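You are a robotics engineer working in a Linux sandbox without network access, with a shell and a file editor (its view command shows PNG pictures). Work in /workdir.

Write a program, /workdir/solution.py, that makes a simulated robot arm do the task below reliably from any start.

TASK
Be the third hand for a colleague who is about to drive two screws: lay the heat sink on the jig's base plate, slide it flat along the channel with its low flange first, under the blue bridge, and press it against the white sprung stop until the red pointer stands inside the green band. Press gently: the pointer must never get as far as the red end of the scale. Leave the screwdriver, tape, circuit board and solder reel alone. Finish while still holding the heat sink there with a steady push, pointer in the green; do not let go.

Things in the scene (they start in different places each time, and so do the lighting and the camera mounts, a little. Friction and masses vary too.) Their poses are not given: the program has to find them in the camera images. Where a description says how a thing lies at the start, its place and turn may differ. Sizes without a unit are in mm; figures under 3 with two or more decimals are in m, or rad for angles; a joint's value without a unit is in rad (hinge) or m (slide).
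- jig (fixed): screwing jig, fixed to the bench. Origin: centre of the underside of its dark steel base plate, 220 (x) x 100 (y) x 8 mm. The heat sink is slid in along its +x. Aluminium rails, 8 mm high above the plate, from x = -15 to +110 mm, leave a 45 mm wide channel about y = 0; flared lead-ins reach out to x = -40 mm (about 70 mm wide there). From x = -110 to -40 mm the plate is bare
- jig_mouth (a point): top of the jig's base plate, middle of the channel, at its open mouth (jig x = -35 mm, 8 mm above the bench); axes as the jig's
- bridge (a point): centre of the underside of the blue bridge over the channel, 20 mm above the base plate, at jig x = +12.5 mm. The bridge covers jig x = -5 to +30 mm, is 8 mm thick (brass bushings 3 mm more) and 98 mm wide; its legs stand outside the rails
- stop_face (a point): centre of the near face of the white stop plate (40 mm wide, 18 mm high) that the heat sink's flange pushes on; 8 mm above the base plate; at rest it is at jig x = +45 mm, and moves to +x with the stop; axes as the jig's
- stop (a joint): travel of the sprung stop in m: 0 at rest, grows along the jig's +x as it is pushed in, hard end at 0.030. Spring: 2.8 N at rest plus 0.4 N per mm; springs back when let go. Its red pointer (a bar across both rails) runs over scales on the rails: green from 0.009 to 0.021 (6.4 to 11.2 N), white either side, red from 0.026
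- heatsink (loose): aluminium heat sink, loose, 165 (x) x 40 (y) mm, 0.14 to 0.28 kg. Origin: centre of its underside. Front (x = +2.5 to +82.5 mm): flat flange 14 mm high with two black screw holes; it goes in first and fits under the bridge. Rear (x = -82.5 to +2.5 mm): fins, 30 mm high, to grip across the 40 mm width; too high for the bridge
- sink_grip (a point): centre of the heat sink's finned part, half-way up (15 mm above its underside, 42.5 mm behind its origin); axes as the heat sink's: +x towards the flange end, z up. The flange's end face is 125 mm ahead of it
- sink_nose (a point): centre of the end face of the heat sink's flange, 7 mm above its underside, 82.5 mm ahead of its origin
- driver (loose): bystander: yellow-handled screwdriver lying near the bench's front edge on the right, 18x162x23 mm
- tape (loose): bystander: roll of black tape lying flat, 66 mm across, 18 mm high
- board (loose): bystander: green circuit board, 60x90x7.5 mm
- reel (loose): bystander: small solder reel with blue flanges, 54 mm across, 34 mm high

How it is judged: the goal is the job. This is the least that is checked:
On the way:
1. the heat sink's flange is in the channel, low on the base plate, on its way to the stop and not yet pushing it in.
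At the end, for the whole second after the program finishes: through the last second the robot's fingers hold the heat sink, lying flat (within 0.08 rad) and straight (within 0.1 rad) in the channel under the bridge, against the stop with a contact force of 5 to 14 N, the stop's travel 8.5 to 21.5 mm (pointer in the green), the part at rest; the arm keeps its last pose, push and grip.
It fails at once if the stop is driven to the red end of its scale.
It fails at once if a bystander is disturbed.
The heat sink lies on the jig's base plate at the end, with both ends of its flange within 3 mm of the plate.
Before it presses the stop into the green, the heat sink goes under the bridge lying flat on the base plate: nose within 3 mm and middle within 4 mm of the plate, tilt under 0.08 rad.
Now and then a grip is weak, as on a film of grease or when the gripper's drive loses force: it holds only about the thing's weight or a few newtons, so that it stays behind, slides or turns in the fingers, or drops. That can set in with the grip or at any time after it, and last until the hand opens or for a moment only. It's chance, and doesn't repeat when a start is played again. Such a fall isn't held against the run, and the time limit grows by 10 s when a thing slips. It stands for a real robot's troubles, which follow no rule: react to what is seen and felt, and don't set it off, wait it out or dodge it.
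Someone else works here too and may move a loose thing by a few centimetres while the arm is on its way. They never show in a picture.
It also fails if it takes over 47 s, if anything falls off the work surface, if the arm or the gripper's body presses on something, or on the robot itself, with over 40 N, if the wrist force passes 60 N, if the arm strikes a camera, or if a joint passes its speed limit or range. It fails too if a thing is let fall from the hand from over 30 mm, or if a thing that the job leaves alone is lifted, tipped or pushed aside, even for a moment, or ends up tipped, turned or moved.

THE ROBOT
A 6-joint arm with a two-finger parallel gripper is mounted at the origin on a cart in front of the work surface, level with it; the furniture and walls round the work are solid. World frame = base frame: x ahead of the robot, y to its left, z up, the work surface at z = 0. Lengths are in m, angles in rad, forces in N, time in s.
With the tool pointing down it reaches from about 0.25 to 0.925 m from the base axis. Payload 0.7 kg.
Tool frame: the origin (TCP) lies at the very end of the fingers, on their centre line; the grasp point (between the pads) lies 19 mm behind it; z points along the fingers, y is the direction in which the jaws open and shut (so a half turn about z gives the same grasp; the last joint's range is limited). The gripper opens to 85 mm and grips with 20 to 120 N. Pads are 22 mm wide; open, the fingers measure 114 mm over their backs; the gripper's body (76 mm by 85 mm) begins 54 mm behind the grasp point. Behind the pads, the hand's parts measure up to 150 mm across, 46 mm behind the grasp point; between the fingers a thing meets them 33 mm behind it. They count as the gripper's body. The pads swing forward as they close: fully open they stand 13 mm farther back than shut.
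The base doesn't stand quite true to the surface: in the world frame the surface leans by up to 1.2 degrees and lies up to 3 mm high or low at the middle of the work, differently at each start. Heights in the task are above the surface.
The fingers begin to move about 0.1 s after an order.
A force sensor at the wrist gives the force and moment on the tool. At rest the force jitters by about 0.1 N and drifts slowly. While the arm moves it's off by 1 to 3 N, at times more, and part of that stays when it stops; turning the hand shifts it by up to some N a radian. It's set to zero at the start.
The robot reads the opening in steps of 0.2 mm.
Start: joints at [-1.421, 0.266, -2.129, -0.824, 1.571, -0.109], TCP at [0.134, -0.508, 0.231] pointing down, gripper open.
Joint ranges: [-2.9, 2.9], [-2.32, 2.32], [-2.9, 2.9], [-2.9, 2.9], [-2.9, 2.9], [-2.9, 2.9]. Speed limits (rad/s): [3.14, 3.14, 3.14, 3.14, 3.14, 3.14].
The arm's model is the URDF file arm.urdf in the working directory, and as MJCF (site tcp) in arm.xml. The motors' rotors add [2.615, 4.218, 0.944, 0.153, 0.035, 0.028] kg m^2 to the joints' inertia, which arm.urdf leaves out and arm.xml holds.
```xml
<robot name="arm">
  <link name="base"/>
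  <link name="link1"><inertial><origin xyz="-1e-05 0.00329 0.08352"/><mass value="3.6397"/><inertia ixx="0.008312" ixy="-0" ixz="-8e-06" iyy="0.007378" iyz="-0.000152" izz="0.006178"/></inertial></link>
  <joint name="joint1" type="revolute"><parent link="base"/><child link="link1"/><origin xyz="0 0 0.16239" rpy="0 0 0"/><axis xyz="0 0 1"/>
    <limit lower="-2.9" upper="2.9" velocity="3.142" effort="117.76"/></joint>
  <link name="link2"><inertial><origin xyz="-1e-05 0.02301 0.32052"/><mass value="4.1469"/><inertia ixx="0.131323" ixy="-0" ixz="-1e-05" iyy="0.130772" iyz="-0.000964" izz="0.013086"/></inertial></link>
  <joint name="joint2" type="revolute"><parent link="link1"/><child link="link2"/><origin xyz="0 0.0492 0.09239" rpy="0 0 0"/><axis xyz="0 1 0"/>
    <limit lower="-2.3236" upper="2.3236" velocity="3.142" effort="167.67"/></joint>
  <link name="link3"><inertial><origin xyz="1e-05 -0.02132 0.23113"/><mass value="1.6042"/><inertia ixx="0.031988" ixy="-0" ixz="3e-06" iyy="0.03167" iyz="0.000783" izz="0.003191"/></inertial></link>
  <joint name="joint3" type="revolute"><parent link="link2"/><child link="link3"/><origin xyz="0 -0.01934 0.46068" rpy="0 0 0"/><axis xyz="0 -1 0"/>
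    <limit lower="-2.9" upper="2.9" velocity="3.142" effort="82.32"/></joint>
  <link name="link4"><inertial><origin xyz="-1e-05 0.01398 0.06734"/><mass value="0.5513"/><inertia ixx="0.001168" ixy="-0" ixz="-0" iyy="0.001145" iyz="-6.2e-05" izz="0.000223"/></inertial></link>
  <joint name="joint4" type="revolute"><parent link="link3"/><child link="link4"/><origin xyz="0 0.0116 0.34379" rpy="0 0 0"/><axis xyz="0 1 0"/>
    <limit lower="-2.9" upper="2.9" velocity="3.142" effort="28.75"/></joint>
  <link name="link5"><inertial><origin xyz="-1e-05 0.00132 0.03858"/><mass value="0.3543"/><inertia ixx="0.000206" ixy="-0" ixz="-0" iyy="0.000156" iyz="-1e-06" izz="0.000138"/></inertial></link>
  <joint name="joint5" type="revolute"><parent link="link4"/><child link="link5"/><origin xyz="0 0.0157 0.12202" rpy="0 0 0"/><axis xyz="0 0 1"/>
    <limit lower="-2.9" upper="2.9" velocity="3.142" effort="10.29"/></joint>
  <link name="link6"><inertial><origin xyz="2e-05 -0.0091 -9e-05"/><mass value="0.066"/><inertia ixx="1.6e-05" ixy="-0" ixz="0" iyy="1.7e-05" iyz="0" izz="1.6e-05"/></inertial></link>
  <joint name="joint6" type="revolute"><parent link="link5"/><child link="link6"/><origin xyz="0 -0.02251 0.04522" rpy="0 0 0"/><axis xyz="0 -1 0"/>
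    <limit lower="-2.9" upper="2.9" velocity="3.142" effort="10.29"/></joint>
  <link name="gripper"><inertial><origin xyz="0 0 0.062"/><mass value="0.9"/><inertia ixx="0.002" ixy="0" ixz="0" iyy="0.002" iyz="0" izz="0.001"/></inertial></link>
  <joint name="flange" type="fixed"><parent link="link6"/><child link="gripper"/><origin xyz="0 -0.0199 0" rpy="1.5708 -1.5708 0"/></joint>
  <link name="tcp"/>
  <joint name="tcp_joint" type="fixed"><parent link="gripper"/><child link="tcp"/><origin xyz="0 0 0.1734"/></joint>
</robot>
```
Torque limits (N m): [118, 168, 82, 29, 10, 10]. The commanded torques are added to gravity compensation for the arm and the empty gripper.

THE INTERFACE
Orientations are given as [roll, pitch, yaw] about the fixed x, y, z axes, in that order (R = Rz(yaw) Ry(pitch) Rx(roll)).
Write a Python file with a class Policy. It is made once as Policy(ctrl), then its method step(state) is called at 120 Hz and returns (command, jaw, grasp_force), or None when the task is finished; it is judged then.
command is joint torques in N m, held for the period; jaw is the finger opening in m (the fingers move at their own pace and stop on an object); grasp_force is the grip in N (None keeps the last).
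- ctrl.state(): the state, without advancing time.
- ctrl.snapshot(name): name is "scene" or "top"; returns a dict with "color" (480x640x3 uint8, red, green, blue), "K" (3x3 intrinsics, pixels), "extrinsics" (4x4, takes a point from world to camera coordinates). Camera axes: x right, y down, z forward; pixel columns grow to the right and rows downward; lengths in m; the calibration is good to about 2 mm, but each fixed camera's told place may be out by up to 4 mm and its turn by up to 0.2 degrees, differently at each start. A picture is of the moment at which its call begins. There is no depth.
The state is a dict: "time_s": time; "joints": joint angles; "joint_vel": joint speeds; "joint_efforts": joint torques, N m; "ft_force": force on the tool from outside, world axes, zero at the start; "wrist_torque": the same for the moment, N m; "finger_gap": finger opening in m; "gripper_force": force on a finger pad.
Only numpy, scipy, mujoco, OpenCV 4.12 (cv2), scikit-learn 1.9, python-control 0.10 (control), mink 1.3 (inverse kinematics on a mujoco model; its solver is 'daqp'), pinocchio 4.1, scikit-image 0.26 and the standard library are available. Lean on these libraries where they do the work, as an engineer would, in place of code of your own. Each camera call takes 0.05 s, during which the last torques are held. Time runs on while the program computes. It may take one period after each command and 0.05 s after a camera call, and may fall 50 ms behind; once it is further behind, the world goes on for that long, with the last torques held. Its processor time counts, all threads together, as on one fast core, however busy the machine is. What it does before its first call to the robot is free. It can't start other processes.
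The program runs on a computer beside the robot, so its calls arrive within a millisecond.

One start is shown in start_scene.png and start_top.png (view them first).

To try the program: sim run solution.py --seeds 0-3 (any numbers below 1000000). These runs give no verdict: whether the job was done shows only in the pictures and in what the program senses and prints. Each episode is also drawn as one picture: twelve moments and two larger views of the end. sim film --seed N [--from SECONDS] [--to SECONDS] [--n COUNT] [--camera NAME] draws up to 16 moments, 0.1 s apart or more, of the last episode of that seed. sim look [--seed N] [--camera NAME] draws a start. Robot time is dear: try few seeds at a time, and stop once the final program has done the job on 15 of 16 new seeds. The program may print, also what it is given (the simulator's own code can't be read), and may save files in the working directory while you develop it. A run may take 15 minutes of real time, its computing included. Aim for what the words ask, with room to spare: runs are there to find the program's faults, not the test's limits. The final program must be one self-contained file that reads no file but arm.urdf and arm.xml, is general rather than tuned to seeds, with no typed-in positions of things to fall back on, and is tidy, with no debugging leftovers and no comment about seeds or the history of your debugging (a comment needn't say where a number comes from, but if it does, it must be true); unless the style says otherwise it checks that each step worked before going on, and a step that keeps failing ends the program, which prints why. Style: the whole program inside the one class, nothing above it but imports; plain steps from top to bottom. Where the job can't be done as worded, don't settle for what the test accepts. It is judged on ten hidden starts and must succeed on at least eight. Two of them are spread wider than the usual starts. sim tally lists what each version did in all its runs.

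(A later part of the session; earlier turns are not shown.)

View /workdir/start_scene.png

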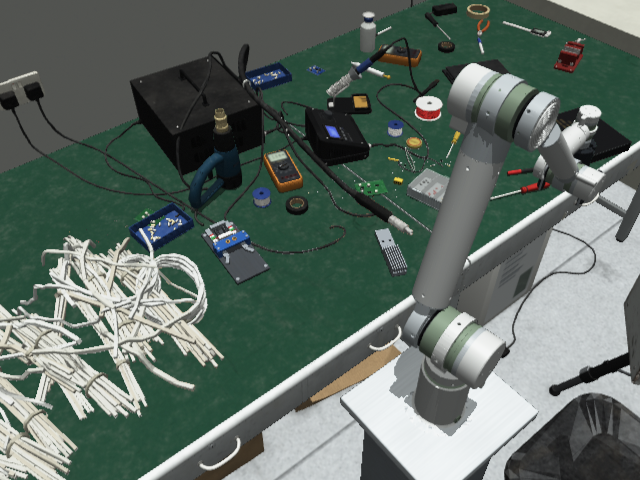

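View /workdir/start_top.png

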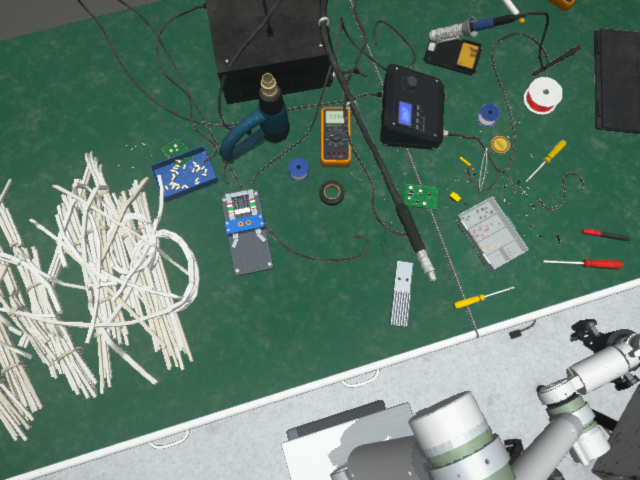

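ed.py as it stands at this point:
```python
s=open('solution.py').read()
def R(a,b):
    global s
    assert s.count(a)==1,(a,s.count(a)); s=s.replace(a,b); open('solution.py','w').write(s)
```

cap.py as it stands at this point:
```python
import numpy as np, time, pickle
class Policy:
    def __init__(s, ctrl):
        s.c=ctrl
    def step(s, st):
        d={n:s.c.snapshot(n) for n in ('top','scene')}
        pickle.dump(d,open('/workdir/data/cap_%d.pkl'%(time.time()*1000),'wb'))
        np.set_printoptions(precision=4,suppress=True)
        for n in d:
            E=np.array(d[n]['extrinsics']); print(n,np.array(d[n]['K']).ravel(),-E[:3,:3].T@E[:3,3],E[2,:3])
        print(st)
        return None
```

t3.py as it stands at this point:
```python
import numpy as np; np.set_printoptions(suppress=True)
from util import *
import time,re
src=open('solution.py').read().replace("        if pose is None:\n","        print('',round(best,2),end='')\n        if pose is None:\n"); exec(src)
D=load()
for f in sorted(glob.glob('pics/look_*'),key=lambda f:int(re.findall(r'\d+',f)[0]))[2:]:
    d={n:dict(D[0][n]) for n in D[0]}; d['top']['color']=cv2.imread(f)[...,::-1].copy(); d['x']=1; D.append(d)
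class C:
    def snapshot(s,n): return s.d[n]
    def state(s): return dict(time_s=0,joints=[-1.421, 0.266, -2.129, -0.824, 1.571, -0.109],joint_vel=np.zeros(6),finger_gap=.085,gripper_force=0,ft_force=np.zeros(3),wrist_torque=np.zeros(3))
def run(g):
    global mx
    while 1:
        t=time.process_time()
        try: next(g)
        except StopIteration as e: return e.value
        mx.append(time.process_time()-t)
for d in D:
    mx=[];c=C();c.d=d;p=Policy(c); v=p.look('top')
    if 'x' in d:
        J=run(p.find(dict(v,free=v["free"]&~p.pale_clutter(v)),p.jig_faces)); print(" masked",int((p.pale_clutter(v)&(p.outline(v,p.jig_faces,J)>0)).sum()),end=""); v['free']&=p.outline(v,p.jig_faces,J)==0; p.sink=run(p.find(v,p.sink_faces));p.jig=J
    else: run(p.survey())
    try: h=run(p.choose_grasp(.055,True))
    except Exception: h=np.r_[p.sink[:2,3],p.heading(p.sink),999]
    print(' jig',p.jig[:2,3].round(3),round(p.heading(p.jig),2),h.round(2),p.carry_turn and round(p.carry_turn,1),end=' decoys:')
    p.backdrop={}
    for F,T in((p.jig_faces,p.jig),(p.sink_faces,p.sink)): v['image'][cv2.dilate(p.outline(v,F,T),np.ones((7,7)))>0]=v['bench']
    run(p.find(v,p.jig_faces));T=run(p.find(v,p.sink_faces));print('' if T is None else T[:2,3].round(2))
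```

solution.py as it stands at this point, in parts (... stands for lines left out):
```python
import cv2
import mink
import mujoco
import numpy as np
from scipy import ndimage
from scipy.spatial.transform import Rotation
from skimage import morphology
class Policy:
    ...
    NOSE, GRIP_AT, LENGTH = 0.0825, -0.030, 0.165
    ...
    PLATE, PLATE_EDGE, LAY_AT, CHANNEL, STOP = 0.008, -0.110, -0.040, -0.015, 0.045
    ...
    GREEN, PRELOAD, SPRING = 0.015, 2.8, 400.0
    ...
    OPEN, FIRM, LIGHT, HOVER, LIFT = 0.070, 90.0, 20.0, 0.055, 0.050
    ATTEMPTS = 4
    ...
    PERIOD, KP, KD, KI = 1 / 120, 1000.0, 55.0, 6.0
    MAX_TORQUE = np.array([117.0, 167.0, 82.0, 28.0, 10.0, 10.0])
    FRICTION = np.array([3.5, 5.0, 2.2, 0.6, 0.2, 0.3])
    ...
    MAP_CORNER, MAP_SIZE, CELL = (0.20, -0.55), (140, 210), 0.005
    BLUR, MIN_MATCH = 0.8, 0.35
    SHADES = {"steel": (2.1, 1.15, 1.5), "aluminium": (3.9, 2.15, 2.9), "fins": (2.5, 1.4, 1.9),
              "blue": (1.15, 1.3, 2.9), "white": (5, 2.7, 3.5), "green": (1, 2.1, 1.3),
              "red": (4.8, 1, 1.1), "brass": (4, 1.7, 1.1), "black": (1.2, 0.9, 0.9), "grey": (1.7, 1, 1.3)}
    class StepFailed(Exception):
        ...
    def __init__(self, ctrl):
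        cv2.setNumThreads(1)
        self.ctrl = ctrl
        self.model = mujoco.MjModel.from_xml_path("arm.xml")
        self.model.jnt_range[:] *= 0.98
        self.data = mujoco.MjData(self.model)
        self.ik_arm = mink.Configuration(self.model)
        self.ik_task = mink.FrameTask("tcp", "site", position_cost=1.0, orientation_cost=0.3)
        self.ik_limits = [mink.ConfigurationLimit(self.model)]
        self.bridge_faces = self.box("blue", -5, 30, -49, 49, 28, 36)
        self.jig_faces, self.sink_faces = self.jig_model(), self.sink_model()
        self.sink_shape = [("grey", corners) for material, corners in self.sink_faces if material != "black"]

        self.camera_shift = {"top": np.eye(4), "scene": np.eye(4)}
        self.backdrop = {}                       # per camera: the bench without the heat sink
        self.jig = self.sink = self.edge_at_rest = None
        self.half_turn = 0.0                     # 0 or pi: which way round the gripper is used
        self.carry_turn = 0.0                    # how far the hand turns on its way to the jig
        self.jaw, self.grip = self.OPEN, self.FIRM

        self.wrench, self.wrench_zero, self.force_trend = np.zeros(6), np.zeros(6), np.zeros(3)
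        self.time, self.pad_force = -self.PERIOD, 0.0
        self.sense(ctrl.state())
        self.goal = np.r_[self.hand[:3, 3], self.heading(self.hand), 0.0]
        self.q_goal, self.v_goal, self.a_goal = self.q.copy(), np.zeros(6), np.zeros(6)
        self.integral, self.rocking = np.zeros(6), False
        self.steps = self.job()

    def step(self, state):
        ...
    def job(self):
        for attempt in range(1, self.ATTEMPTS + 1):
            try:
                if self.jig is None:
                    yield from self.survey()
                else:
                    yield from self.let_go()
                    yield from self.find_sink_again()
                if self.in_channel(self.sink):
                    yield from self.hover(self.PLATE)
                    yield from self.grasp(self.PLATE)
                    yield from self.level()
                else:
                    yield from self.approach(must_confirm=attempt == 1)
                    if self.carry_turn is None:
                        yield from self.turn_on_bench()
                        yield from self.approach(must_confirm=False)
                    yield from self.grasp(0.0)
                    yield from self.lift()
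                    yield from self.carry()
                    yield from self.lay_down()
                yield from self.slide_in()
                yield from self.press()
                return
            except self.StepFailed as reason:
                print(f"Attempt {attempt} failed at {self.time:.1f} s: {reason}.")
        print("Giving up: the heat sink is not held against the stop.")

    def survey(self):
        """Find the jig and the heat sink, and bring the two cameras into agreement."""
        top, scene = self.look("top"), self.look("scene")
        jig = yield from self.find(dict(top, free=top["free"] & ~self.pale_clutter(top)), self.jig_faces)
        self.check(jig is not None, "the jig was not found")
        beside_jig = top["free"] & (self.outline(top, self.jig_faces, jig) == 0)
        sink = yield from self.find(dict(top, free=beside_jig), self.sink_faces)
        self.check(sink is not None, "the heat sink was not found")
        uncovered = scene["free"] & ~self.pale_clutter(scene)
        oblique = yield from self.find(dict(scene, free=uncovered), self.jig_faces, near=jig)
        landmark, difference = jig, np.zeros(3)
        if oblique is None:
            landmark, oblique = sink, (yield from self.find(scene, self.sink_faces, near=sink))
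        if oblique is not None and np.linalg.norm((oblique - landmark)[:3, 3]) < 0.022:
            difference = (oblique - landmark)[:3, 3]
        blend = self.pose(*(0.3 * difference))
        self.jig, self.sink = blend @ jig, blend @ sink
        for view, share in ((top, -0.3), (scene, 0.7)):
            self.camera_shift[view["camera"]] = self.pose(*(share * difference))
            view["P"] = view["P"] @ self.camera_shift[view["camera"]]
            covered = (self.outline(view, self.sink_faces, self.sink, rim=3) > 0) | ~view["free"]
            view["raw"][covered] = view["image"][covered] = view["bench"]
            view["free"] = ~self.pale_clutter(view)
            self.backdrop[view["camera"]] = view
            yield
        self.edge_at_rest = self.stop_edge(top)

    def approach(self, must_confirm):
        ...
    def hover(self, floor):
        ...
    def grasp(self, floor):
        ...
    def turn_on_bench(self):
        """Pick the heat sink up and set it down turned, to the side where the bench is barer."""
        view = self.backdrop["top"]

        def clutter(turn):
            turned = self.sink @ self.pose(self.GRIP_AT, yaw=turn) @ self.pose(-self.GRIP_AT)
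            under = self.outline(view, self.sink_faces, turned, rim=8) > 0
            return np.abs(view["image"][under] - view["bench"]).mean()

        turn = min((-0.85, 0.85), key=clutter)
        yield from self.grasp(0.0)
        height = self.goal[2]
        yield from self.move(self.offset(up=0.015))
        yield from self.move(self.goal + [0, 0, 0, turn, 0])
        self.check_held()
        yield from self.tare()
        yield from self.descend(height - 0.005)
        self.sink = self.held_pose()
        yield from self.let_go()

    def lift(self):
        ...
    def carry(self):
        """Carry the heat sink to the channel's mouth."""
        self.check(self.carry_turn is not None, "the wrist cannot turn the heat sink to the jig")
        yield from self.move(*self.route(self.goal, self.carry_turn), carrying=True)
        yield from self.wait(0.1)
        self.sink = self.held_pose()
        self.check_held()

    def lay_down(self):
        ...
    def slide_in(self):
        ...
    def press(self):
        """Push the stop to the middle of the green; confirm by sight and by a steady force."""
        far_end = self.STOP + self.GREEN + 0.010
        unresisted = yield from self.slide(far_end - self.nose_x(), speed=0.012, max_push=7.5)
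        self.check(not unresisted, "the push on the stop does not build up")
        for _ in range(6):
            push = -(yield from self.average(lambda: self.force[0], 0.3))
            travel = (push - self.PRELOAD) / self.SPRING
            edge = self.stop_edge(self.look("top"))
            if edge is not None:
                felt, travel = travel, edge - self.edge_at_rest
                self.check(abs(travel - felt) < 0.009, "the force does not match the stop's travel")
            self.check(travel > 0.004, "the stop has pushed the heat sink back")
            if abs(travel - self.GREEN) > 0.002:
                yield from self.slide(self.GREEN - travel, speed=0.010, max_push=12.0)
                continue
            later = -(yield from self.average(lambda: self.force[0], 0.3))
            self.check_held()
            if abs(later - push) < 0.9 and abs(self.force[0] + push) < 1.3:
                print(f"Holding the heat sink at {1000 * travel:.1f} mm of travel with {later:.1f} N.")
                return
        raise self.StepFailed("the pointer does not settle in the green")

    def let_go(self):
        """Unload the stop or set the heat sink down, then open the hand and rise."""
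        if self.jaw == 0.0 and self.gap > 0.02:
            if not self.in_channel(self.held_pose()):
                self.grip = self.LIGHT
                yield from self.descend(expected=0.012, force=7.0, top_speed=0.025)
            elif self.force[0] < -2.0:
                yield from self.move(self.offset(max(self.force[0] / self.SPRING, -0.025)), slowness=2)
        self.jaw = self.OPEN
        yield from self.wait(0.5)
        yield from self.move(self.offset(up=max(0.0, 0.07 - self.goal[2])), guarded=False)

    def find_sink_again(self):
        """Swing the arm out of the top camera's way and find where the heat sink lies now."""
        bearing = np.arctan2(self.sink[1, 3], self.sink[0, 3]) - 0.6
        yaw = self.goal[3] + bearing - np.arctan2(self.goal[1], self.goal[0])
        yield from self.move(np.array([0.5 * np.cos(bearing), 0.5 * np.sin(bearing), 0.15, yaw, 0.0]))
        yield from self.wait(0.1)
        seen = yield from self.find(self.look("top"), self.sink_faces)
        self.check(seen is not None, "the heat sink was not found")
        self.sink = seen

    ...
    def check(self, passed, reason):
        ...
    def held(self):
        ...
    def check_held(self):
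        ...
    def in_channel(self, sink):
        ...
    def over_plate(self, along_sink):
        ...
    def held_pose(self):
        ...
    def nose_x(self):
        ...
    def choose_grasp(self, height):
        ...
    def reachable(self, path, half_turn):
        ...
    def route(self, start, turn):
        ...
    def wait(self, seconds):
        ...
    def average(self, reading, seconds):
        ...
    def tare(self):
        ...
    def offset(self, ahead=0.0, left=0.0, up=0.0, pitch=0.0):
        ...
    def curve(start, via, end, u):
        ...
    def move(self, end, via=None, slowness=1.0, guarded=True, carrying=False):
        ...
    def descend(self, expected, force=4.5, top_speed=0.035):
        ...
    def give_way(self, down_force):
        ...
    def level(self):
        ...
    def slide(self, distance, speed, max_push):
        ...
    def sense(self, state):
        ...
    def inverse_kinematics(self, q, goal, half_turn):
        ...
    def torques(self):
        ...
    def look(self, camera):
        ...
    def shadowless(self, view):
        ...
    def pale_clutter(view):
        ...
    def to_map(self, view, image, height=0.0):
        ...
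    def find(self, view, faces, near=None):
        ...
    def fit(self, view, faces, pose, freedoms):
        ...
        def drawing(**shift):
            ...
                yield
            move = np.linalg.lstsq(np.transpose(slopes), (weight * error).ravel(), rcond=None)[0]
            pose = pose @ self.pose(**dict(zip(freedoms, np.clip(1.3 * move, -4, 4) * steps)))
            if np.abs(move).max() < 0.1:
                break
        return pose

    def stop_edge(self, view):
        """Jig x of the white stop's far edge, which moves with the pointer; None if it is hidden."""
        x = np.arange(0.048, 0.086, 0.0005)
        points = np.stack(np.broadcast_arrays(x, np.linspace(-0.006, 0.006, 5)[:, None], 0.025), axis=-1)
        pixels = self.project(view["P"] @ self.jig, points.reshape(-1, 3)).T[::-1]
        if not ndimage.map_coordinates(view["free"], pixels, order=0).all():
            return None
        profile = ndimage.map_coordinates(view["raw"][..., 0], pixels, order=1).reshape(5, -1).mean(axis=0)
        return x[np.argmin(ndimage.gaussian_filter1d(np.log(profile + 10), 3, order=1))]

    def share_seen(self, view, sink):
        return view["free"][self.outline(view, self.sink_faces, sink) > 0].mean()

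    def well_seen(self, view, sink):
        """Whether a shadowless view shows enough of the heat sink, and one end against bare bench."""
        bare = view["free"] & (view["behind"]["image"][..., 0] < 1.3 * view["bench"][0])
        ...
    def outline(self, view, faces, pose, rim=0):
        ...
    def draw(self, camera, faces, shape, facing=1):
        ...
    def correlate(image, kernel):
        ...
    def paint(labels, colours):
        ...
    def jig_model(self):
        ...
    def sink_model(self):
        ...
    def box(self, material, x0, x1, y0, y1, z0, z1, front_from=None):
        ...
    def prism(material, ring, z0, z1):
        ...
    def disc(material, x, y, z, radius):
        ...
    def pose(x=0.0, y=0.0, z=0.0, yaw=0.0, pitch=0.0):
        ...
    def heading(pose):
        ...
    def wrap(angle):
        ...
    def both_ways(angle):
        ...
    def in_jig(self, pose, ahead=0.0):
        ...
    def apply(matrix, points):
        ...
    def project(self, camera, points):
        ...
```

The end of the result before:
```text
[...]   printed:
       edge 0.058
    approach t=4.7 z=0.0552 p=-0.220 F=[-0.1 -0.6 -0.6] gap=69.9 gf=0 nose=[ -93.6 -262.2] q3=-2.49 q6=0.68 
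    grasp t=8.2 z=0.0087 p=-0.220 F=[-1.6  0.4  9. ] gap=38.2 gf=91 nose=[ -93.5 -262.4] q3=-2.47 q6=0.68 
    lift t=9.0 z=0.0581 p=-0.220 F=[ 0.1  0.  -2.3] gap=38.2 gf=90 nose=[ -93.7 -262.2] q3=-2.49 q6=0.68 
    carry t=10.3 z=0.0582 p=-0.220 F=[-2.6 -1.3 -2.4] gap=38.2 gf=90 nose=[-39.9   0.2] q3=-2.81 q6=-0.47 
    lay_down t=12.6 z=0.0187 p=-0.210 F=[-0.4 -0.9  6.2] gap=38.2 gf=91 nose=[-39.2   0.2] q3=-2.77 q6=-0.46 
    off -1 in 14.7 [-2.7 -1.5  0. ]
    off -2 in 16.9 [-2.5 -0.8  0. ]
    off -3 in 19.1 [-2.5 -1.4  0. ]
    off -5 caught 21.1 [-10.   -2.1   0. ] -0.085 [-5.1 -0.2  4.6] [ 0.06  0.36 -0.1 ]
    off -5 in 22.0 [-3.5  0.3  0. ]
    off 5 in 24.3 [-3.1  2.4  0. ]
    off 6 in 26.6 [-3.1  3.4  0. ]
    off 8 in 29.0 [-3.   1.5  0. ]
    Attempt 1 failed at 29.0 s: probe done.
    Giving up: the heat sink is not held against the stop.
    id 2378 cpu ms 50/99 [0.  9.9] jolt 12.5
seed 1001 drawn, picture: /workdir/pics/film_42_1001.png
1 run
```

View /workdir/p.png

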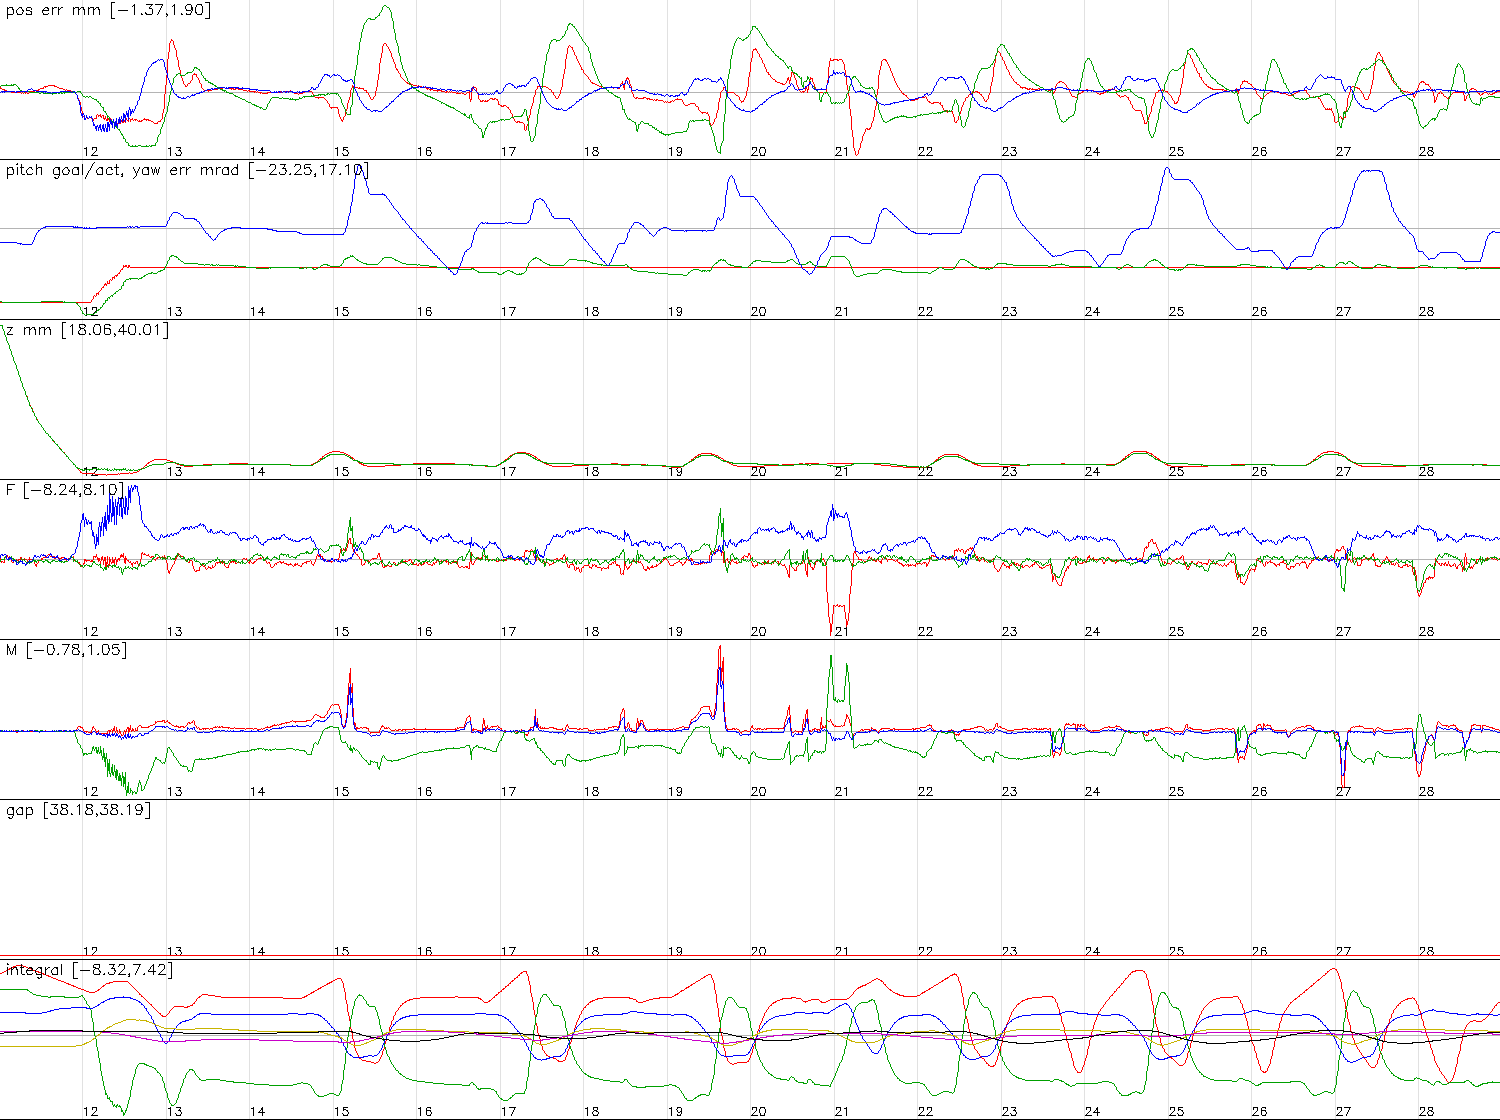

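```bash
cd /workdir; python - <<'E'
from ed import R
R('''        for _ in range(4):
            if (yield from self.slide(max''','''        for sidestep in (0.0025, 0.0025, -0.003, -0.003):
            if (yield from self.slide(max''')
R('''            # A corner has caught; the moment that the side force does not explain tells which.
''','''            # A corner has caught. The moments tell which; if stepping away fails twice, try the other way.
''')
R("self.moment[2] - 0.15 * self.force[1]","self.moment[2] - 0.65 * self.moment[0]")
R("-0.0025 * np.sign(caught_left)","-sidestep * np.sign(caught_left)")
R('''            rubbing = (abs(self.force[1]) > 1.0 and self.moment[2] * np.sign(self.force[1]) > 0.08
                       and self.nose_x() < self.STOP - 0.012)
''','''            rubbing = abs(self.moment[2]) > 0.14 and self.nose_x() < self.STOP - 0.012
''')
R("0.0015 * np.sign(self.force[1])","0.002 * np.sign(self.moment[2])")
E
for r in 2000-2003 2004-2007; do sim run solution.py --seeds $r; done
```

```text
seed 2000: ran (22.13 s)
  peaks (forces smoothed over 0.04 s; joint_speed as a share of its limit): {'wrist_N': 17.52, 'joint_speed': 0.62}; upsets: ['heatsink was moved 18 mm at 2.4 s']
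  printed:
    Holding the heat sink at 16.0 mm of travel with 9.5 N.
seed 2001: ran (27.99 s)
  peaks (forces smoothed over 0.04 s; joint_speed as a share of its limit): {'wrist_N': 12.11, 'joint_speed': 0.64}
  printed:
    Holding the heat sink at 15.0 mm of travel with 9.3 N.
seed 2002: ran (20.33 s)
  peaks (forces smoothed over 0.04 s; joint_speed as a share of its limit): {'wrist_N': 9.25, 'joint_speed': 0.39}
  printed:
    Holding the heat sink at 14.5 mm of travel with 9.0 N.
seed 2003: ran (47.13 s)
  peaks (forces smoothed over 0.04 s; joint_speed as a share of its limit): {'wrist_N': 15.33, 'joint_speed': 0.63}
  printed:
    Attempt 1 failed at 26.1 s: the push on the stop does not build up.
    Attempt 2 failed at 32.7 s: the fingers landed on top of something.
    Attempt 3 failed at 39.3 s: the fingers landed on top of something.
    Attempt 4 failed at 45.8 s: the fingers landed on top of something.
    Giving up: the heat sink is not held against the stop.
seed 2000 drawn, picture: /workdir/pics/film_46_2000.png
seed 2001 drawn, picture: /workdir/pics/film_46_2001.png
seed 2002 drawn, picture: /workdir/pics/film_46_2002.png
seed 2003 drawn, picture: /workdir/pics/film_46_2003.png
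4 run
seed 2004: ran (21.69 s)
  peaks (forces smoothed over 0.04 s; joint_speed as a share of its limit): {'wrist_N': 8.99, 'joint_speed': 0.6}; upsets: ['heatsink was moved 35 mm at 2.5 s']
  printed:
    Holding the heat sink at 14.5 mm of travel with 8.8 N.
seed 2005: ran (21.76 s)
  peaks (forces smoothed over 0.04 s; joint_speed as a share of its limit): {'wrist_N': 11.38, 'joint_speed': 0.59}; upsets: ['heatsink was moved 27 mm at 2.6 s']
  printed:
    Holding the heat sink at 15.0 mm of travel with 9.3 N.
seed 2006: ran (23.12 s)
  peaks (forces smoothed over 0.04 s; joint_speed as a share of its limit): {'wrist_N': 9.14, 'joint_speed': 0.39}; upsets: ['heatsink was moved 24 mm at 2.5 s']
  printed:
    Holding the heat sink at 15.0 mm of travel with 7.9 N.
seed 2007: ran (22.76 s)
  peaks (forces smoothed over 0.04 s; joint_speed as a share of its limit): {'wrist_N': 12.41, 'joint_speed': 0.65}; upsets: ['heatsink was moved 34 mm at 2.7 s']
  printed:
    Holding the heat sink at 15.0 mm of travel with 9.7 N.
seed 2004 drawn, picture: /workdir/pics/film_50_2004.png
seed 2005 drawn, picture: /workdir/pics/film_50_2005.png
seed 2006 drawn, picture: /workdir/pics/film_50_2006.png
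seed 2007 drawn, picture: /workdir/pics/film_50_2007.png
4 run
```

```bash
cd /workdir; f=$(sim film --seed 2003 --from 0 --to 33 --n 12 --camera top | awk '{print $2}'); python -c "
import cv2; a=cv2.imread('$f'); print(a.shape); cv2.imwrite('m.jpg',a)"
```

View /workdir/m.jpg

View /workdir/pics/film_46_2003.png

```text
(675, 1200, 3)
```

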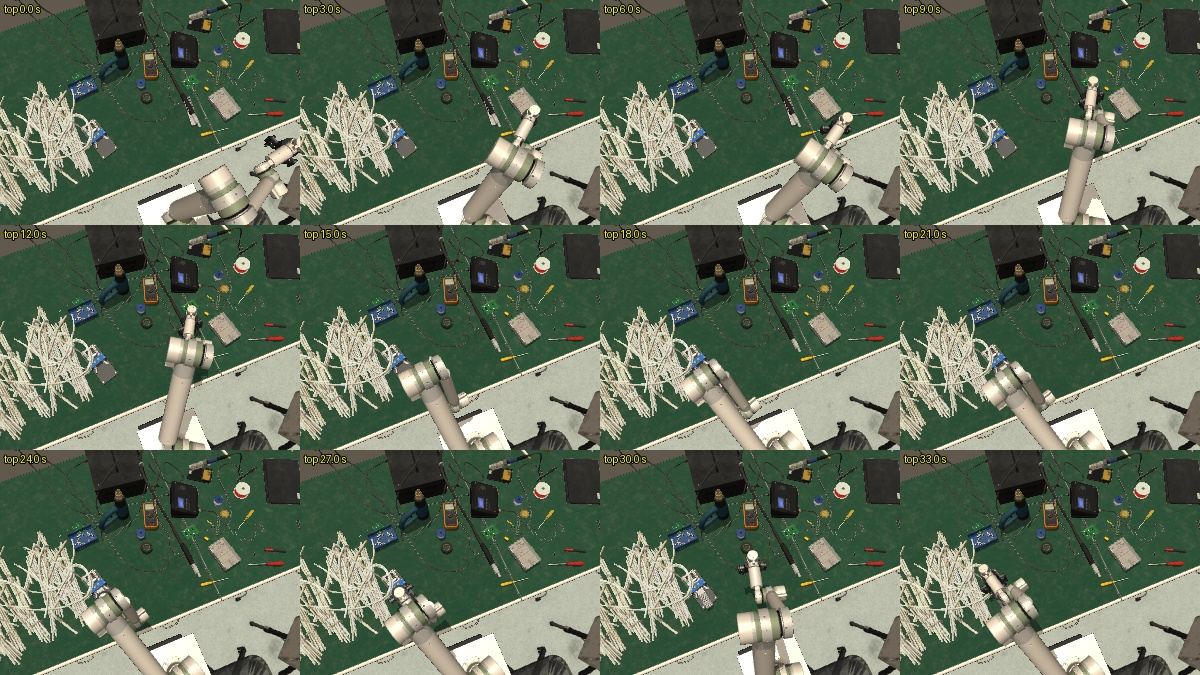

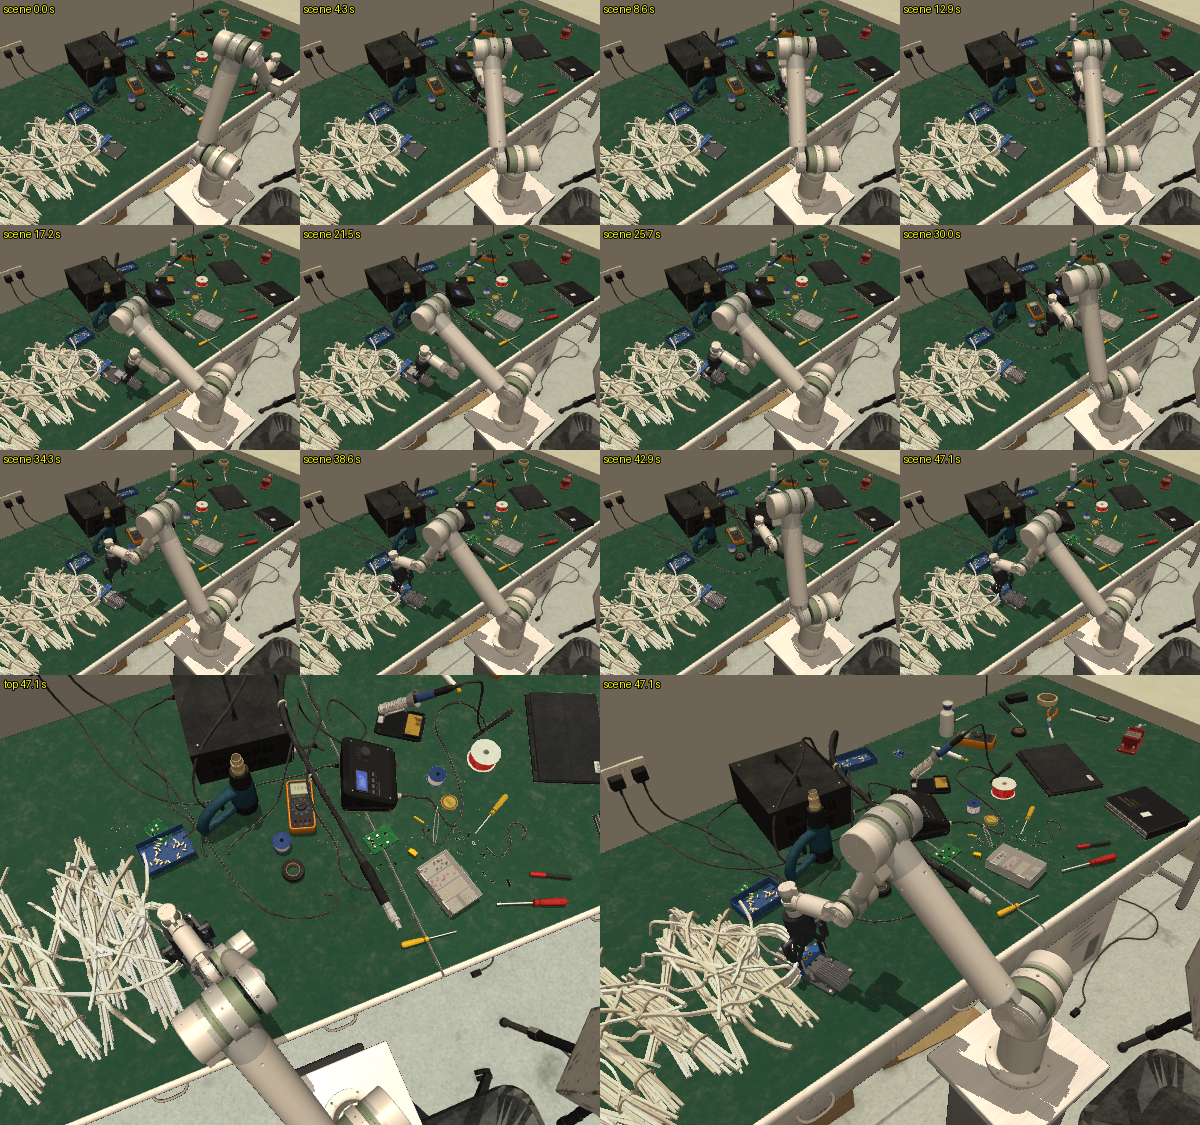

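```bash
cd /workdir; sim run cap.py --seeds 2003 >/dev/null; cat > t6.py <<'E'
exec(open('t3.py').read().split('for d in D:\n')[0])
mx=[];c=C();c.d=load()[-1];p=Policy(c); run(p.survey()); print(p.jig[:2,3],p.sink[:2,3],p.camera_shift['scene'][:2,3]); o=[]
for F,T in((p.jig_faces,p.jig),(p.sink_faces,p.sink)):
  for n in('top','scene'):
    v=p.backdrop[n]; raw=c.d[n]['color']
    cc=p.project(v['P']@T,np.zeros((1,3)))[0].astype(int)-48
    im=cv2.resize(cv2.getRectSubPix(raw,(96,96),tuple(cc+47.5)),None,fx=4,fy=4,interpolation=cv2.INTER_CUBIC)[...,::-1].copy()
    for f in F:
        if np.ptp(f[1][:,2])==0: cv2.polylines(im,[np.int32(((p.project(v['P']@T,f[1])-cc)*4+1.5)*16)],True,(255,0,255),1,cv2.LINE_AA,4)
    o.append(im)
cv2.imwrite('m.jpg',np.hstack(o))
E
python t6.py
```

View /workdir/m.jpg

```text
 0.6 0.58 0.42[0.55119704 0.22591879] [ 0.49094255 -0.30371891] [-0.00387946  0.00135922]
```

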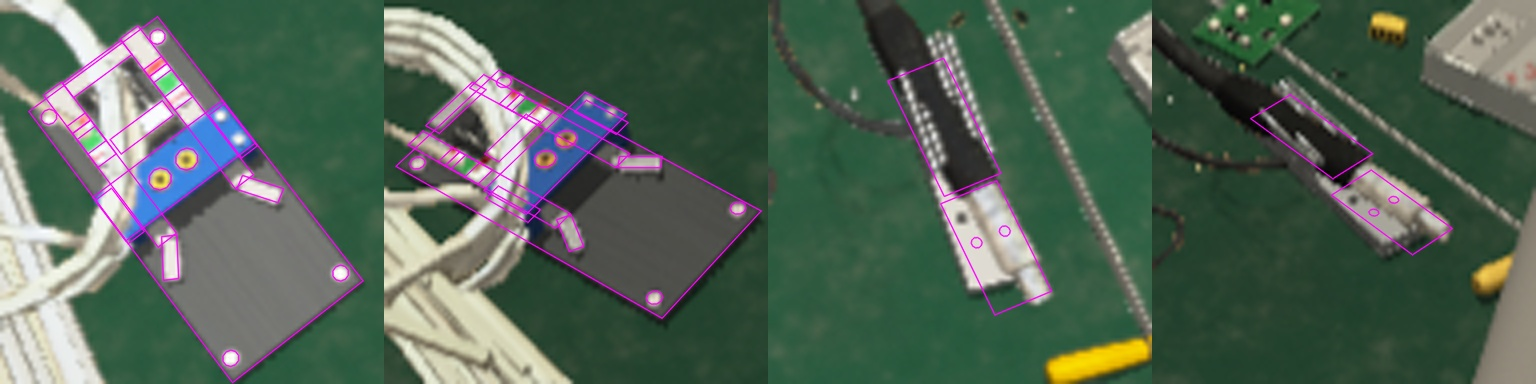

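```bash
cd /workdir; python - <<'E'
import ed
from ed import R
R("self.STOP + self.GREEN + 0.010","self.STOP + self.GREEN + 0.020    # the hand may sit further forward than planned")
s=ed.s
R(s[s.index("    def stop_edge("):s.index("    def share_seen(")],'''    def stop_travel(self, view):
        """How far the white stop's far edge, and so the pointer, has moved; None if it is hidden."""
        x = np.arange(0.048, 0.086, 0.0005)
        points = np.stack(np.broadcast_arrays(x, np.linspace(-0.006, 0.006, 5)[:, None], 0.025), axis=-1)
        pixels = self.project(view["P"] @ self.jig, points.reshape(-1, 3)).T[::-1]
        rest, now = (ndimage.map_coordinates(v["raw"][..., 0], pixels, order=1).reshape(5, -1).mean(axis=0)
                     for v in (view["behind"], view))
        covered = rest[x > 0.064].max() > 0.6 * rest.max()
        if covered or not ndimage.map_coordinates(view["free"], pixels, order=0).all():
            return None
        edges = x[np.argmin(ndimage.gaussian_filter1d(np.log([rest + 10, now + 10]), 3, order=1), axis=1)]
        return edges[1] - edges[0]

''')
R("        self.edge_at_rest = self.stop_edge(top)\n","")
R("self.jig = self.sink = self.edge_at_rest = None","self.jig = self.sink = None")
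R('''            travel = (push - self.PRELOAD) / self.SPRING
            edge = self.stop_edge(self.look("top"))
            if edge is not None:
                felt, travel = travel, edge - self.edge_at_rest
                self.check(abs(travel - felt) < 0.009, "the force does not match the stop's travel")
''','''            felt, seen = (push - self.PRELOAD) / self.SPRING, self.stop_travel(self.look("top"))
            travel, source = (felt, "felt") if seen is None else (seen, "seen")
            self.check(abs(travel - felt) < 0.009, "the force does not match the stop's travel")
''')
R('''f"Holding the heat sink at {1000 * travel:.1f} mm of travel with {later:.1f} N."''','''f"Holding the stop at {1000 * travel:.1f} mm ({source}) with {later:.1f} N."''')
R('''        seen = yield from self.find(self.look("top"), self.sink_faces)
''','''        view, seen = self.look("top"), None
        if self.over_plate(self.NOSE):           # the bridge may hide which end is the flange
            seen = yield from self.find(view, self.sink_faces, near=self.sink)
        if seen is None:
            seen = yield from self.find(view, self.sink_faces)
''')
R('''            if not self.in_channel(self.held_pose()):
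''','''            self.sink = self.held_pose()
            if not self.in_channel(self.sink):
''')
R('''        self.sink = self.held_pose()
        yield from self.let_go()''','''        yield from self.let_go()''')
E
sed -i 's/stop_edge/stop_travel/g' devtail.txt
cat > t7.py <<'E'
exec(open('t3.py').read().split('for d in D:\n')[0])
for d in load():
    mx=[];c=C();c.d=d;p=Policy(c); run(p.survey()); print(' ->',p.stop_travel(p.look('top')))
E
python t7.py
cat > fault.txt <<'E'

def F(s,r):
    tq,jaw,g=r
    if s.id==125:
        if not hasattr(s,'ft') and s.phase=='press' and s.force[0]<-6.5: s.ft=s.time; print('FAULT release')
        if hasattr(s,'ft') and s.time<s.ft+.35: jaw=.044
    return tq,jaw,g
Policy.FAULT=F
E
cat solution.py devtail.txt fault.txt > devf.py; sim run devf.py --seeds 2003,35
```

```text
 0.78 0.87 0.73 -> 0.0
 0.83 0.85 0.76 -> 0.0
 0.8 0.78 0.71 -> 0.0
 0.81 0.84 0.68 -> 0.0
 0.8 0.88 0.69 -> 0.0
 0.82 0.87 0.69 -> 0.0
 0.77 0.88 0.74 -> 0.0
 0.79 0.78 0.71 -> 0.0
 0.6 0.58 0.42 -> None
seed 2003: ran (40.38 s)
  peaks (forces smoothed over 0.04 s; joint_speed as a share of its limit): {'wrist_N': 15.33, 'joint_speed': 0.63}
  printed:
       fit top [0.5529 0.2253] 0.301 d=[-2.   0.9] seen=0.78
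       fit top [ 0.4926 -0.3043] -3.121 d=[-4.9 11. ] seen=1.00
       fit scene [0.5473 0.2273] 0.296 d=[-1.9  3. ] seen=0.76
       fit scene [ 0.5198 -0.3072] 3.031 d=[-5.   1.6] seen=0.44
       fit top [ 0.491  -0.3037] -3.121 d=[0.1 8.7] seen=1.00
    find_sink_again t=7.3 z=0.1500 p=0.000 F=[-4.4 -2.9 -0. ] gap=69.9 gf=0 nose=[-604.8 -460.4] q3=-2.29 q6=2.48 
    approach t=9.1 z=0.0551 p=-0.220 F=[-4.2 -1.  -0.4] gap=69.9 gf=0 nose=[-293.5 -464.7] q3=-1.90 q6=2.56 
    grasp t=12.6 z=0.0089 p=-0.220 F=[ 1.4 -2.3 15.1] gap=38.9 gf=85 nose=[-293.4 -465.8] q3=-1.90 q6=2.55 
    lift t=13.3 z=0.0580 p=-0.220 F=[-0.3 -0.3 -2. ] gap=38.9 gf=87 nose=[-294.1 -465. ] q3=-1.90 q6=2.55 
    carry t=15.9 z=0.0584 p=-0.220 F=[-4.1 -4.  -1.6] gap=38.9 gf=87 nose=[-40.2  -0.2] q3=-2.64 q6=-0.01 
    lay_down t=18.9 z=0.0124 p=-0.201 F=[0.3 1.  5.5] gap=38.9 gf=87 nose=[-39.7   0.2] q3=-2.60 q6=-0.01 
    slide_in t=23.0 z=0.0128 p=-0.213 F=[0.5 0.4 6.3] gap=38.9 gf=88 nose=[33.8  4. ] q3=-2.40 q6=-0.00 
       edge None
    Attempt 1 failed at 26.8 s: the stop has pushed the heat sink back.
    let_go t=28.8 z=0.0700 p=-0.213 F=[0.1 0.4 1.3] gap=69.9 gf=0 nose=[66.1  4.2] q3=-2.32 q6=0.00 
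       fit top [0.5088 0.2188] 0.205 d=[-1.4 -1. ] seen=0.76
    find_sink_again t=30.7 z=0.1498 p=0.000 F=[-1.2  0.7  1.8] gap=69.9 gf=0 nose=[ -63.7 -358.7] q3=-2.29 q6=-0.01 
    grasp t=36.2 z=0.0122 p=-0.220 F=[-2.9 -1.1  9.6] gap=38.2 gf=92 nose=[39.8 -3.4] q3=-2.38 q6=0.11 
    slide_in t=37.0 z=0.0122 p=-0.218 F=[ 1.4 -0.8  4.9] gap=38.2 gf=92 nose=[39.1 -3.5] q3=-2.38 q6=0.11 
       edge None
       edge None
       edge None
    Holding the stop at 13.7 mm (felt) with 8.1 N.
    press t=39.1 z=0.0125 p=-0.218 F=[-8.1 -5.2  0.5] gap=38.2 gf=91 nose=[46.9 -3.9] q3=-2.36 q6=0.10 
    id 7730 cpu ms 50/99 [ 0.  11.5] jolt 16.6
seed 35: ran (34.33 s)
  peaks (forces smoothed over 0.04 s; joint_speed as a share of its limit): {'wrist_N': 11.8, 'joint_speed': 0.58}; upsets: ['heatsink was moved 22 mm at 2.6 s']
  printed:
       fit top [0.637  0.2446] -0.211 d=[2.  0.1] seen=0.75
       fit top [ 0.6087 -0.1886] 2.171 d=[1.9 0.2] seen=1.00
       fit scene [ 0.6102 -0.1991] 2.166 d=[3.5 3.5] seen=1.00
       fit scene [ 0.6127 -0.213 ] 2.176 d=[3.  0.8] seen=0.90
       fit scene [ 0.6127 -0.2132] 2.171 d=[-0.2  0.1] seen=0.90
       fit scene [ 0.6127 -0.213 ] 2.177 d=[2.9 0.8] seen=0.97
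       fit scene [ 0.6127 -0.2131] 2.171 d=[-0.1  0.1] seen=0.97
    approach t=5.0 z=0.0550 p=-0.220 F=[-0.9 -0.5 -0.3] gap=69.9 gf=0 nose=[  11.2 -392.6] q3=-1.67 q6=0.48 
    grasp t=8.5 z=0.0085 p=-0.220 F=[-1.6  0.3  8.6] gap=38.2 gf=93 nose=[  11.6 -393.2] q3=-1.67 q6=0.48 
       fit scene [ 0.6122 -0.2141] 2.171 d=[0.1 1. ] seen=0.80
       fit scene [ 0.6101 -0.2123] 2.171 d=[2.6 0.8] seen=0.75
    lift t=9.4 z=0.0577 p=-0.220 F=[ 0.5  0.3 -1.8] gap=38.2 gf=92 nose=[  10.8 -392.9] q3=-1.67 q6=0.48 
    carry t=12.4 z=0.0583 p=-0.220 F=[-4.3  2.2 -1.8] gap=38.2 gf=92 nose=[-39.8  -0.4] q3=-2.27 q6=-2.48 
    lay_down t=14.9 z=0.0218 p=-0.194 F=[ 0.9 -0.1  5.7] gap=38.2 gf=92 nose=[-39.4   0. ] q3=-2.24 q6=-2.48 
    slide_in t=18.7 z=0.0214 p=-0.203 F=[ 1.2 -0.3  5.5] gap=38.2 gf=92 nose=[33.4  0.8] q3=-2.08 q6=-2.56 
    FAULT release
    Attempt 1 failed at 20.2 s: no firm grip on the fins (42 mm, 47 N).
    let_go t=21.3 z=0.0701 p=-0.203 F=[-0.1 -0.3  1.8] gap=69.9 gf=0 nose=[51.2  0.4] q3=-2.05 q6=-2.58 
       fit top [0.5805 0.2533] -0.175 d=[-4.1 -2.6] seen=0.62
    find_sink_again t=23.4 z=0.1500 p=0.000 F=[0.6 1.7 2. ] gap=69.9 gf=0 nose=[  18.3 -436. ] q3=-2.29 q6=-2.63 
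    grasp t=28.4 z=0.0214 p=-0.220 F=[ 0.7 -0.1  6.8] gap=38.2 gf=93 nose=[24.8  2.8] q3=-2.12 q6=-2.59 
    slide_in t=29.6 z=0.0214 p=-0.216 F=[ 1.4 -0.1  5.1] gap=38.2 gf=93 nose=[33.3  3.2] q3=-2.09 q6=-2.60 
       edge 0.0095
       edge 0.015
    Holding the stop at 15.0 mm (seen) with 9.5 N.
    press t=33.0 z=0.0212 p=-0.216 F=[-9.6 -1.   2.2] gap=38.2 gf=93 nose=[59.7  3.5] q3=-2.03 q6=-2.62 
    id 125 cpu ms 50/99 [ 0.  12.4] jolt 12.0
seed 35 drawn, picture: /workdir/pics/film_53_35.png
seed 2003 drawn, picture: /workdir/pics/film_53_2003.png
2 run
```

```bash
cd /workdir; python - <<'E'
from ed import R
R('''        self.check(seen is not None, "the heat sink was not found")
        self.sink = seen
''','''        self.check(seen is not None, "the heat sink was not found")
        self.sink = self.jig @ self.pose(self.in_jig(seen)[0]) if self.in_channel(seen) else seen
''')
R('''            self.check(abs(travel - felt) < 0.009,''','''            self.check(seen is not None or abs(self.force[1]) < 3.0 and abs(self.moment[2]) < 0.45,
                       "the heat sink binds in the channel")
            self.check(abs(travel - felt) < 0.009,''')
R('''            self.goal = self.offset(np.sign(distance) * pace * self.PERIOD, left, self.give_way(2.5)[2])
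''','''            _, easing, up = self.give_way(2.5)
            left += easing * np.interp(abs(self.force[1]), [1.0, 3.0], [0.0, 1.0])
            self.goal = self.offset(np.sign(distance) * pace * self.PERIOD, left, up)
''')
E
cat solution.py devtail.txt fault.txt > devf.py; sim run devf.py --seeds 2003,35,1001 | grep -v "  fit"
```

```text
seed 2003: ran (46.1 s)
  peaks (forces smoothed over 0.04 s; joint_speed as a share of its limit): {'wrist_N': 15.33, 'joint_speed': 0.63}
  printed:
    find_sink_again t=7.3 z=0.1500 p=0.000 F=[-4.4 -2.9 -0. ] gap=69.9 gf=0 nose=[-604.8 -460.4] q3=-2.29 q6=2.48 
    approach t=9.1 z=0.0551 p=-0.220 F=[-4.2 -1.  -0.4] gap=69.9 gf=0 nose=[-293.5 -464.7] q3=-1.90 q6=2.56 
    grasp t=12.6 z=0.0089 p=-0.220 F=[ 1.4 -2.3 15.1] gap=38.9 gf=85 nose=[-293.4 -465.8] q3=-1.90 q6=2.55 
    lift t=13.3 z=0.0580 p=-0.220 F=[-0.3 -0.3 -2. ] gap=38.9 gf=87 nose=[-294.1 -465. ] q3=-1.90 q6=2.55 
    carry t=15.9 z=0.0584 p=-0.220 F=[-4.1 -4.  -1.6] gap=38.9 gf=87 nose=[-40.2  -0.2] q3=-2.64 q6=-0.01 
    lay_down t=18.9 z=0.0124 p=-0.201 F=[0.3 1.  5.5] gap=38.9 gf=87 nose=[-39.7   0.2] q3=-2.60 q6=-0.01 
    Attempt 1 failed at 21.6 s: the heat sink is caught in the channel.
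    let_go t=23.6 z=0.0700 p=-0.201 F=[-0.   0.1  1.5] gap=69.9 gf=0 nose=[-7.4  1.9] q3=-2.53 q6=-0.01 
    find_sink_again t=25.4 z=0.1498 p=0.000 F=[-1.3  1.   1.8] gap=69.9 gf=0 nose=[ -61.  -354.1] q3=-2.29 q6=-0.01 
    approach t=27.6 z=0.0551 p=-0.220 F=[-0.2  0.4  1.4] gap=69.9 gf=0 nose=[-34.5  -5.1] q3=-2.61 q6=0.11 
    grasp t=31.5 z=0.0098 p=-0.220 F=[0.5 1.  6.6] gap=38.0 gf=91 nose=[-34.2  -5.6] q3=-2.58 q6=0.11 
    lift t=32.3 z=0.0591 p=-0.220 F=[-0.  -0.2 -1.5] gap=38.0 gf=90 nose=[-34.6  -5.6] q3=-2.61 q6=0.11 
    carry t=32.9 z=0.0592 p=-0.220 F=[ 0.4 -0.5 -1.3] gap=38.0 gf=90 nose=[-40.    0.2] q3=-2.64 q6=-0.01 
    lay_down t=36.4 z=0.0106 p=-0.186 F=[0.3 0.9 6.2] gap=38.0 gf=91 nose=[-39.7  -0.1] q3=-2.60 q6=-0.01 
    slide_in t=41.3 z=0.0141 p=-0.131 F=[-0.9  0.2  5.5] gap=38.0 gf=91 nose=[33.3  0.1] q3=-2.36 q6=-0.01 
       edge None
       edge None
    Holding the stop at 14.1 mm (felt) with 8.3 N.
    press t=44.8 z=0.0143 p=-0.131 F=[-8.4  0.9  1.8] gap=38.0 gf=91 nose=[61.9 -0.2] q3=-2.28 q6=-0.01 
    id 7730 cpu ms 50/99 [ 0.  11.5] jolt 16.6
seed 35: ran (34.34 s)
  peaks (forces smoothed over 0.04 s; joint_speed as a share of its limit): {'wrist_N': 11.55, 'joint_speed': 0.58}; upsets: ['heatsink was moved 22 mm at 2.6 s']
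  printed:
    approach t=5.0 z=0.0550 p=-0.220 F=[-0.9 -0.5 -0.3] gap=69.9 gf=0 nose=[  11.2 -392.6] q3=-1.67 q6=0.48 
    grasp t=8.5 z=0.0085 p=-0.220 F=[-1.6  0.3  8.6] gap=38.2 gf=93 nose=[  11.6 -393.2] q3=-1.67 q6=0.48 
    lift t=9.4 z=0.0577 p=-0.220 F=[ 0.5  0.3 -1.8] gap=38.2 gf=92 nose=[  10.8 -392.9] q3=-1.67 q6=0.48 
    carry t=12.4 z=0.0583 p=-0.220 F=[-4.3  2.2 -1.8] gap=38.2 gf=92 nose=[-39.8  -0.4] q3=-2.27 q6=-2.48 
    lay_down t=14.9 z=0.0218 p=-0.194 F=[ 0.9 -0.1  5.7] gap=38.2 gf=92 nose=[-39.4   0. ] q3=-2.24 q6=-2.48 
    slide_in t=18.7 z=0.0214 p=-0.203 F=[ 1.2 -0.3  5.5] gap=38.2 gf=92 nose=[33.4  0.8] q3=-2.08 q6=-2.56 
    FAULT release
    Attempt 1 failed at 20.2 s: no firm grip on the fins (42 mm, 47 N).
    let_go t=21.3 z=0.0701 p=-0.203 F=[-0.1 -0.3  1.8] gap=69.9 gf=0 nose=[51.2  0.4] q3=-2.05 q6=-2.58 
    find_sink_again t=23.4 z=0.1500 p=0.000 F=[0.6 1.5 1.9] gap=69.9 gf=0 nose=[  18.3 -436. ] q3=-2.29 q6=-2.63 
    grasp t=28.3 z=0.0213 p=-0.220 F=[-1.2  0.2  7.7] gap=38.2 gf=93 nose=[24.9  0.2] q3=-2.11 q6=-2.55 
    slide_in t=29.6 z=0.0213 p=-0.216 F=[1.4 0.3 5.3] gap=38.2 gf=92 nose=[33.1  0.5] q3=-2.09 q6=-2.56 
       edge 0.01
       edge 0.015
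    Holding the stop at 15.0 mm (seen) with 8.9 N.
    press t=33.0 z=0.0212 p=-0.216 F=[-9.1 -0.9  2.2] gap=38.2 gf=92 nose=[60.2 -0.1] q3=-2.03 q6=-2.58 
    id 125 cpu ms 50/99 [ 0. 12.] jolt 12.0
seed 1001: ran (21.49 s)
  peaks (forces smoothed over 0.04 s; joint_speed as a share of its limit): {'wrist_N': 9.7, 'joint_speed': 0.6}; upsets: ['heatsink was moved 31 mm at 2.3 s']
  printed:
    approach t=4.7 z=0.0552 p=-0.220 F=[-0.1 -0.6 -0.6] gap=69.9 gf=0 nose=[ -93.6 -262.2] q3=-2.49 q6=0.68 
    grasp t=8.2 z=0.0087 p=-0.220 F=[-1.6  0.4  9. ] gap=38.2 gf=91 nose=[ -93.5 -262.4] q3=-2.47 q6=0.68 
    lift t=9.0 z=0.0581 p=-0.220 F=[ 0.1  0.  -2.3] gap=38.2 gf=90 nose=[ -93.7 -262.2] q3=-2.49 q6=0.68 
    carry t=10.3 z=0.0582 p=-0.220 F=[-2.6 -1.3 -2.4] gap=38.2 gf=90 nose=[-39.9   0.2] q3=-2.81 q6=-0.47 
    lay_down t=12.6 z=0.0187 p=-0.210 F=[-0.4 -0.9  6.2] gap=38.2 gf=91 nose=[-39.2   0.2] q3=-2.77 q6=-0.46 
    slide_in t=16.4 z=0.0183 p=-0.219 F=[1.3 1.7 4.7] gap=38.2 gf=91 nose=[33.9 -0.7] q3=-2.56 q6=-0.38 
       edge 0.0095
       edge 0.015
    Holding the stop at 15.0 mm (seen) with 9.0 N.
    press t=20.2 z=0.0183 p=-0.219 F=[-9.   0.6  2.5] gap=38.2 gf=91 nose=[64.9  0.4] q3=-2.48 q6=-0.35 
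    id 2378 cpu ms 50/99 [ 0.2 13.4] jolt 12.5
seed 35 drawn, picture: /workdir/pics/film_56_35.png
seed 1001 drawn, picture: /workdir/pics/film_56_1001.png
seed 2003 drawn, picture: /workdir/pics/film_56_2003.png
3 run
```

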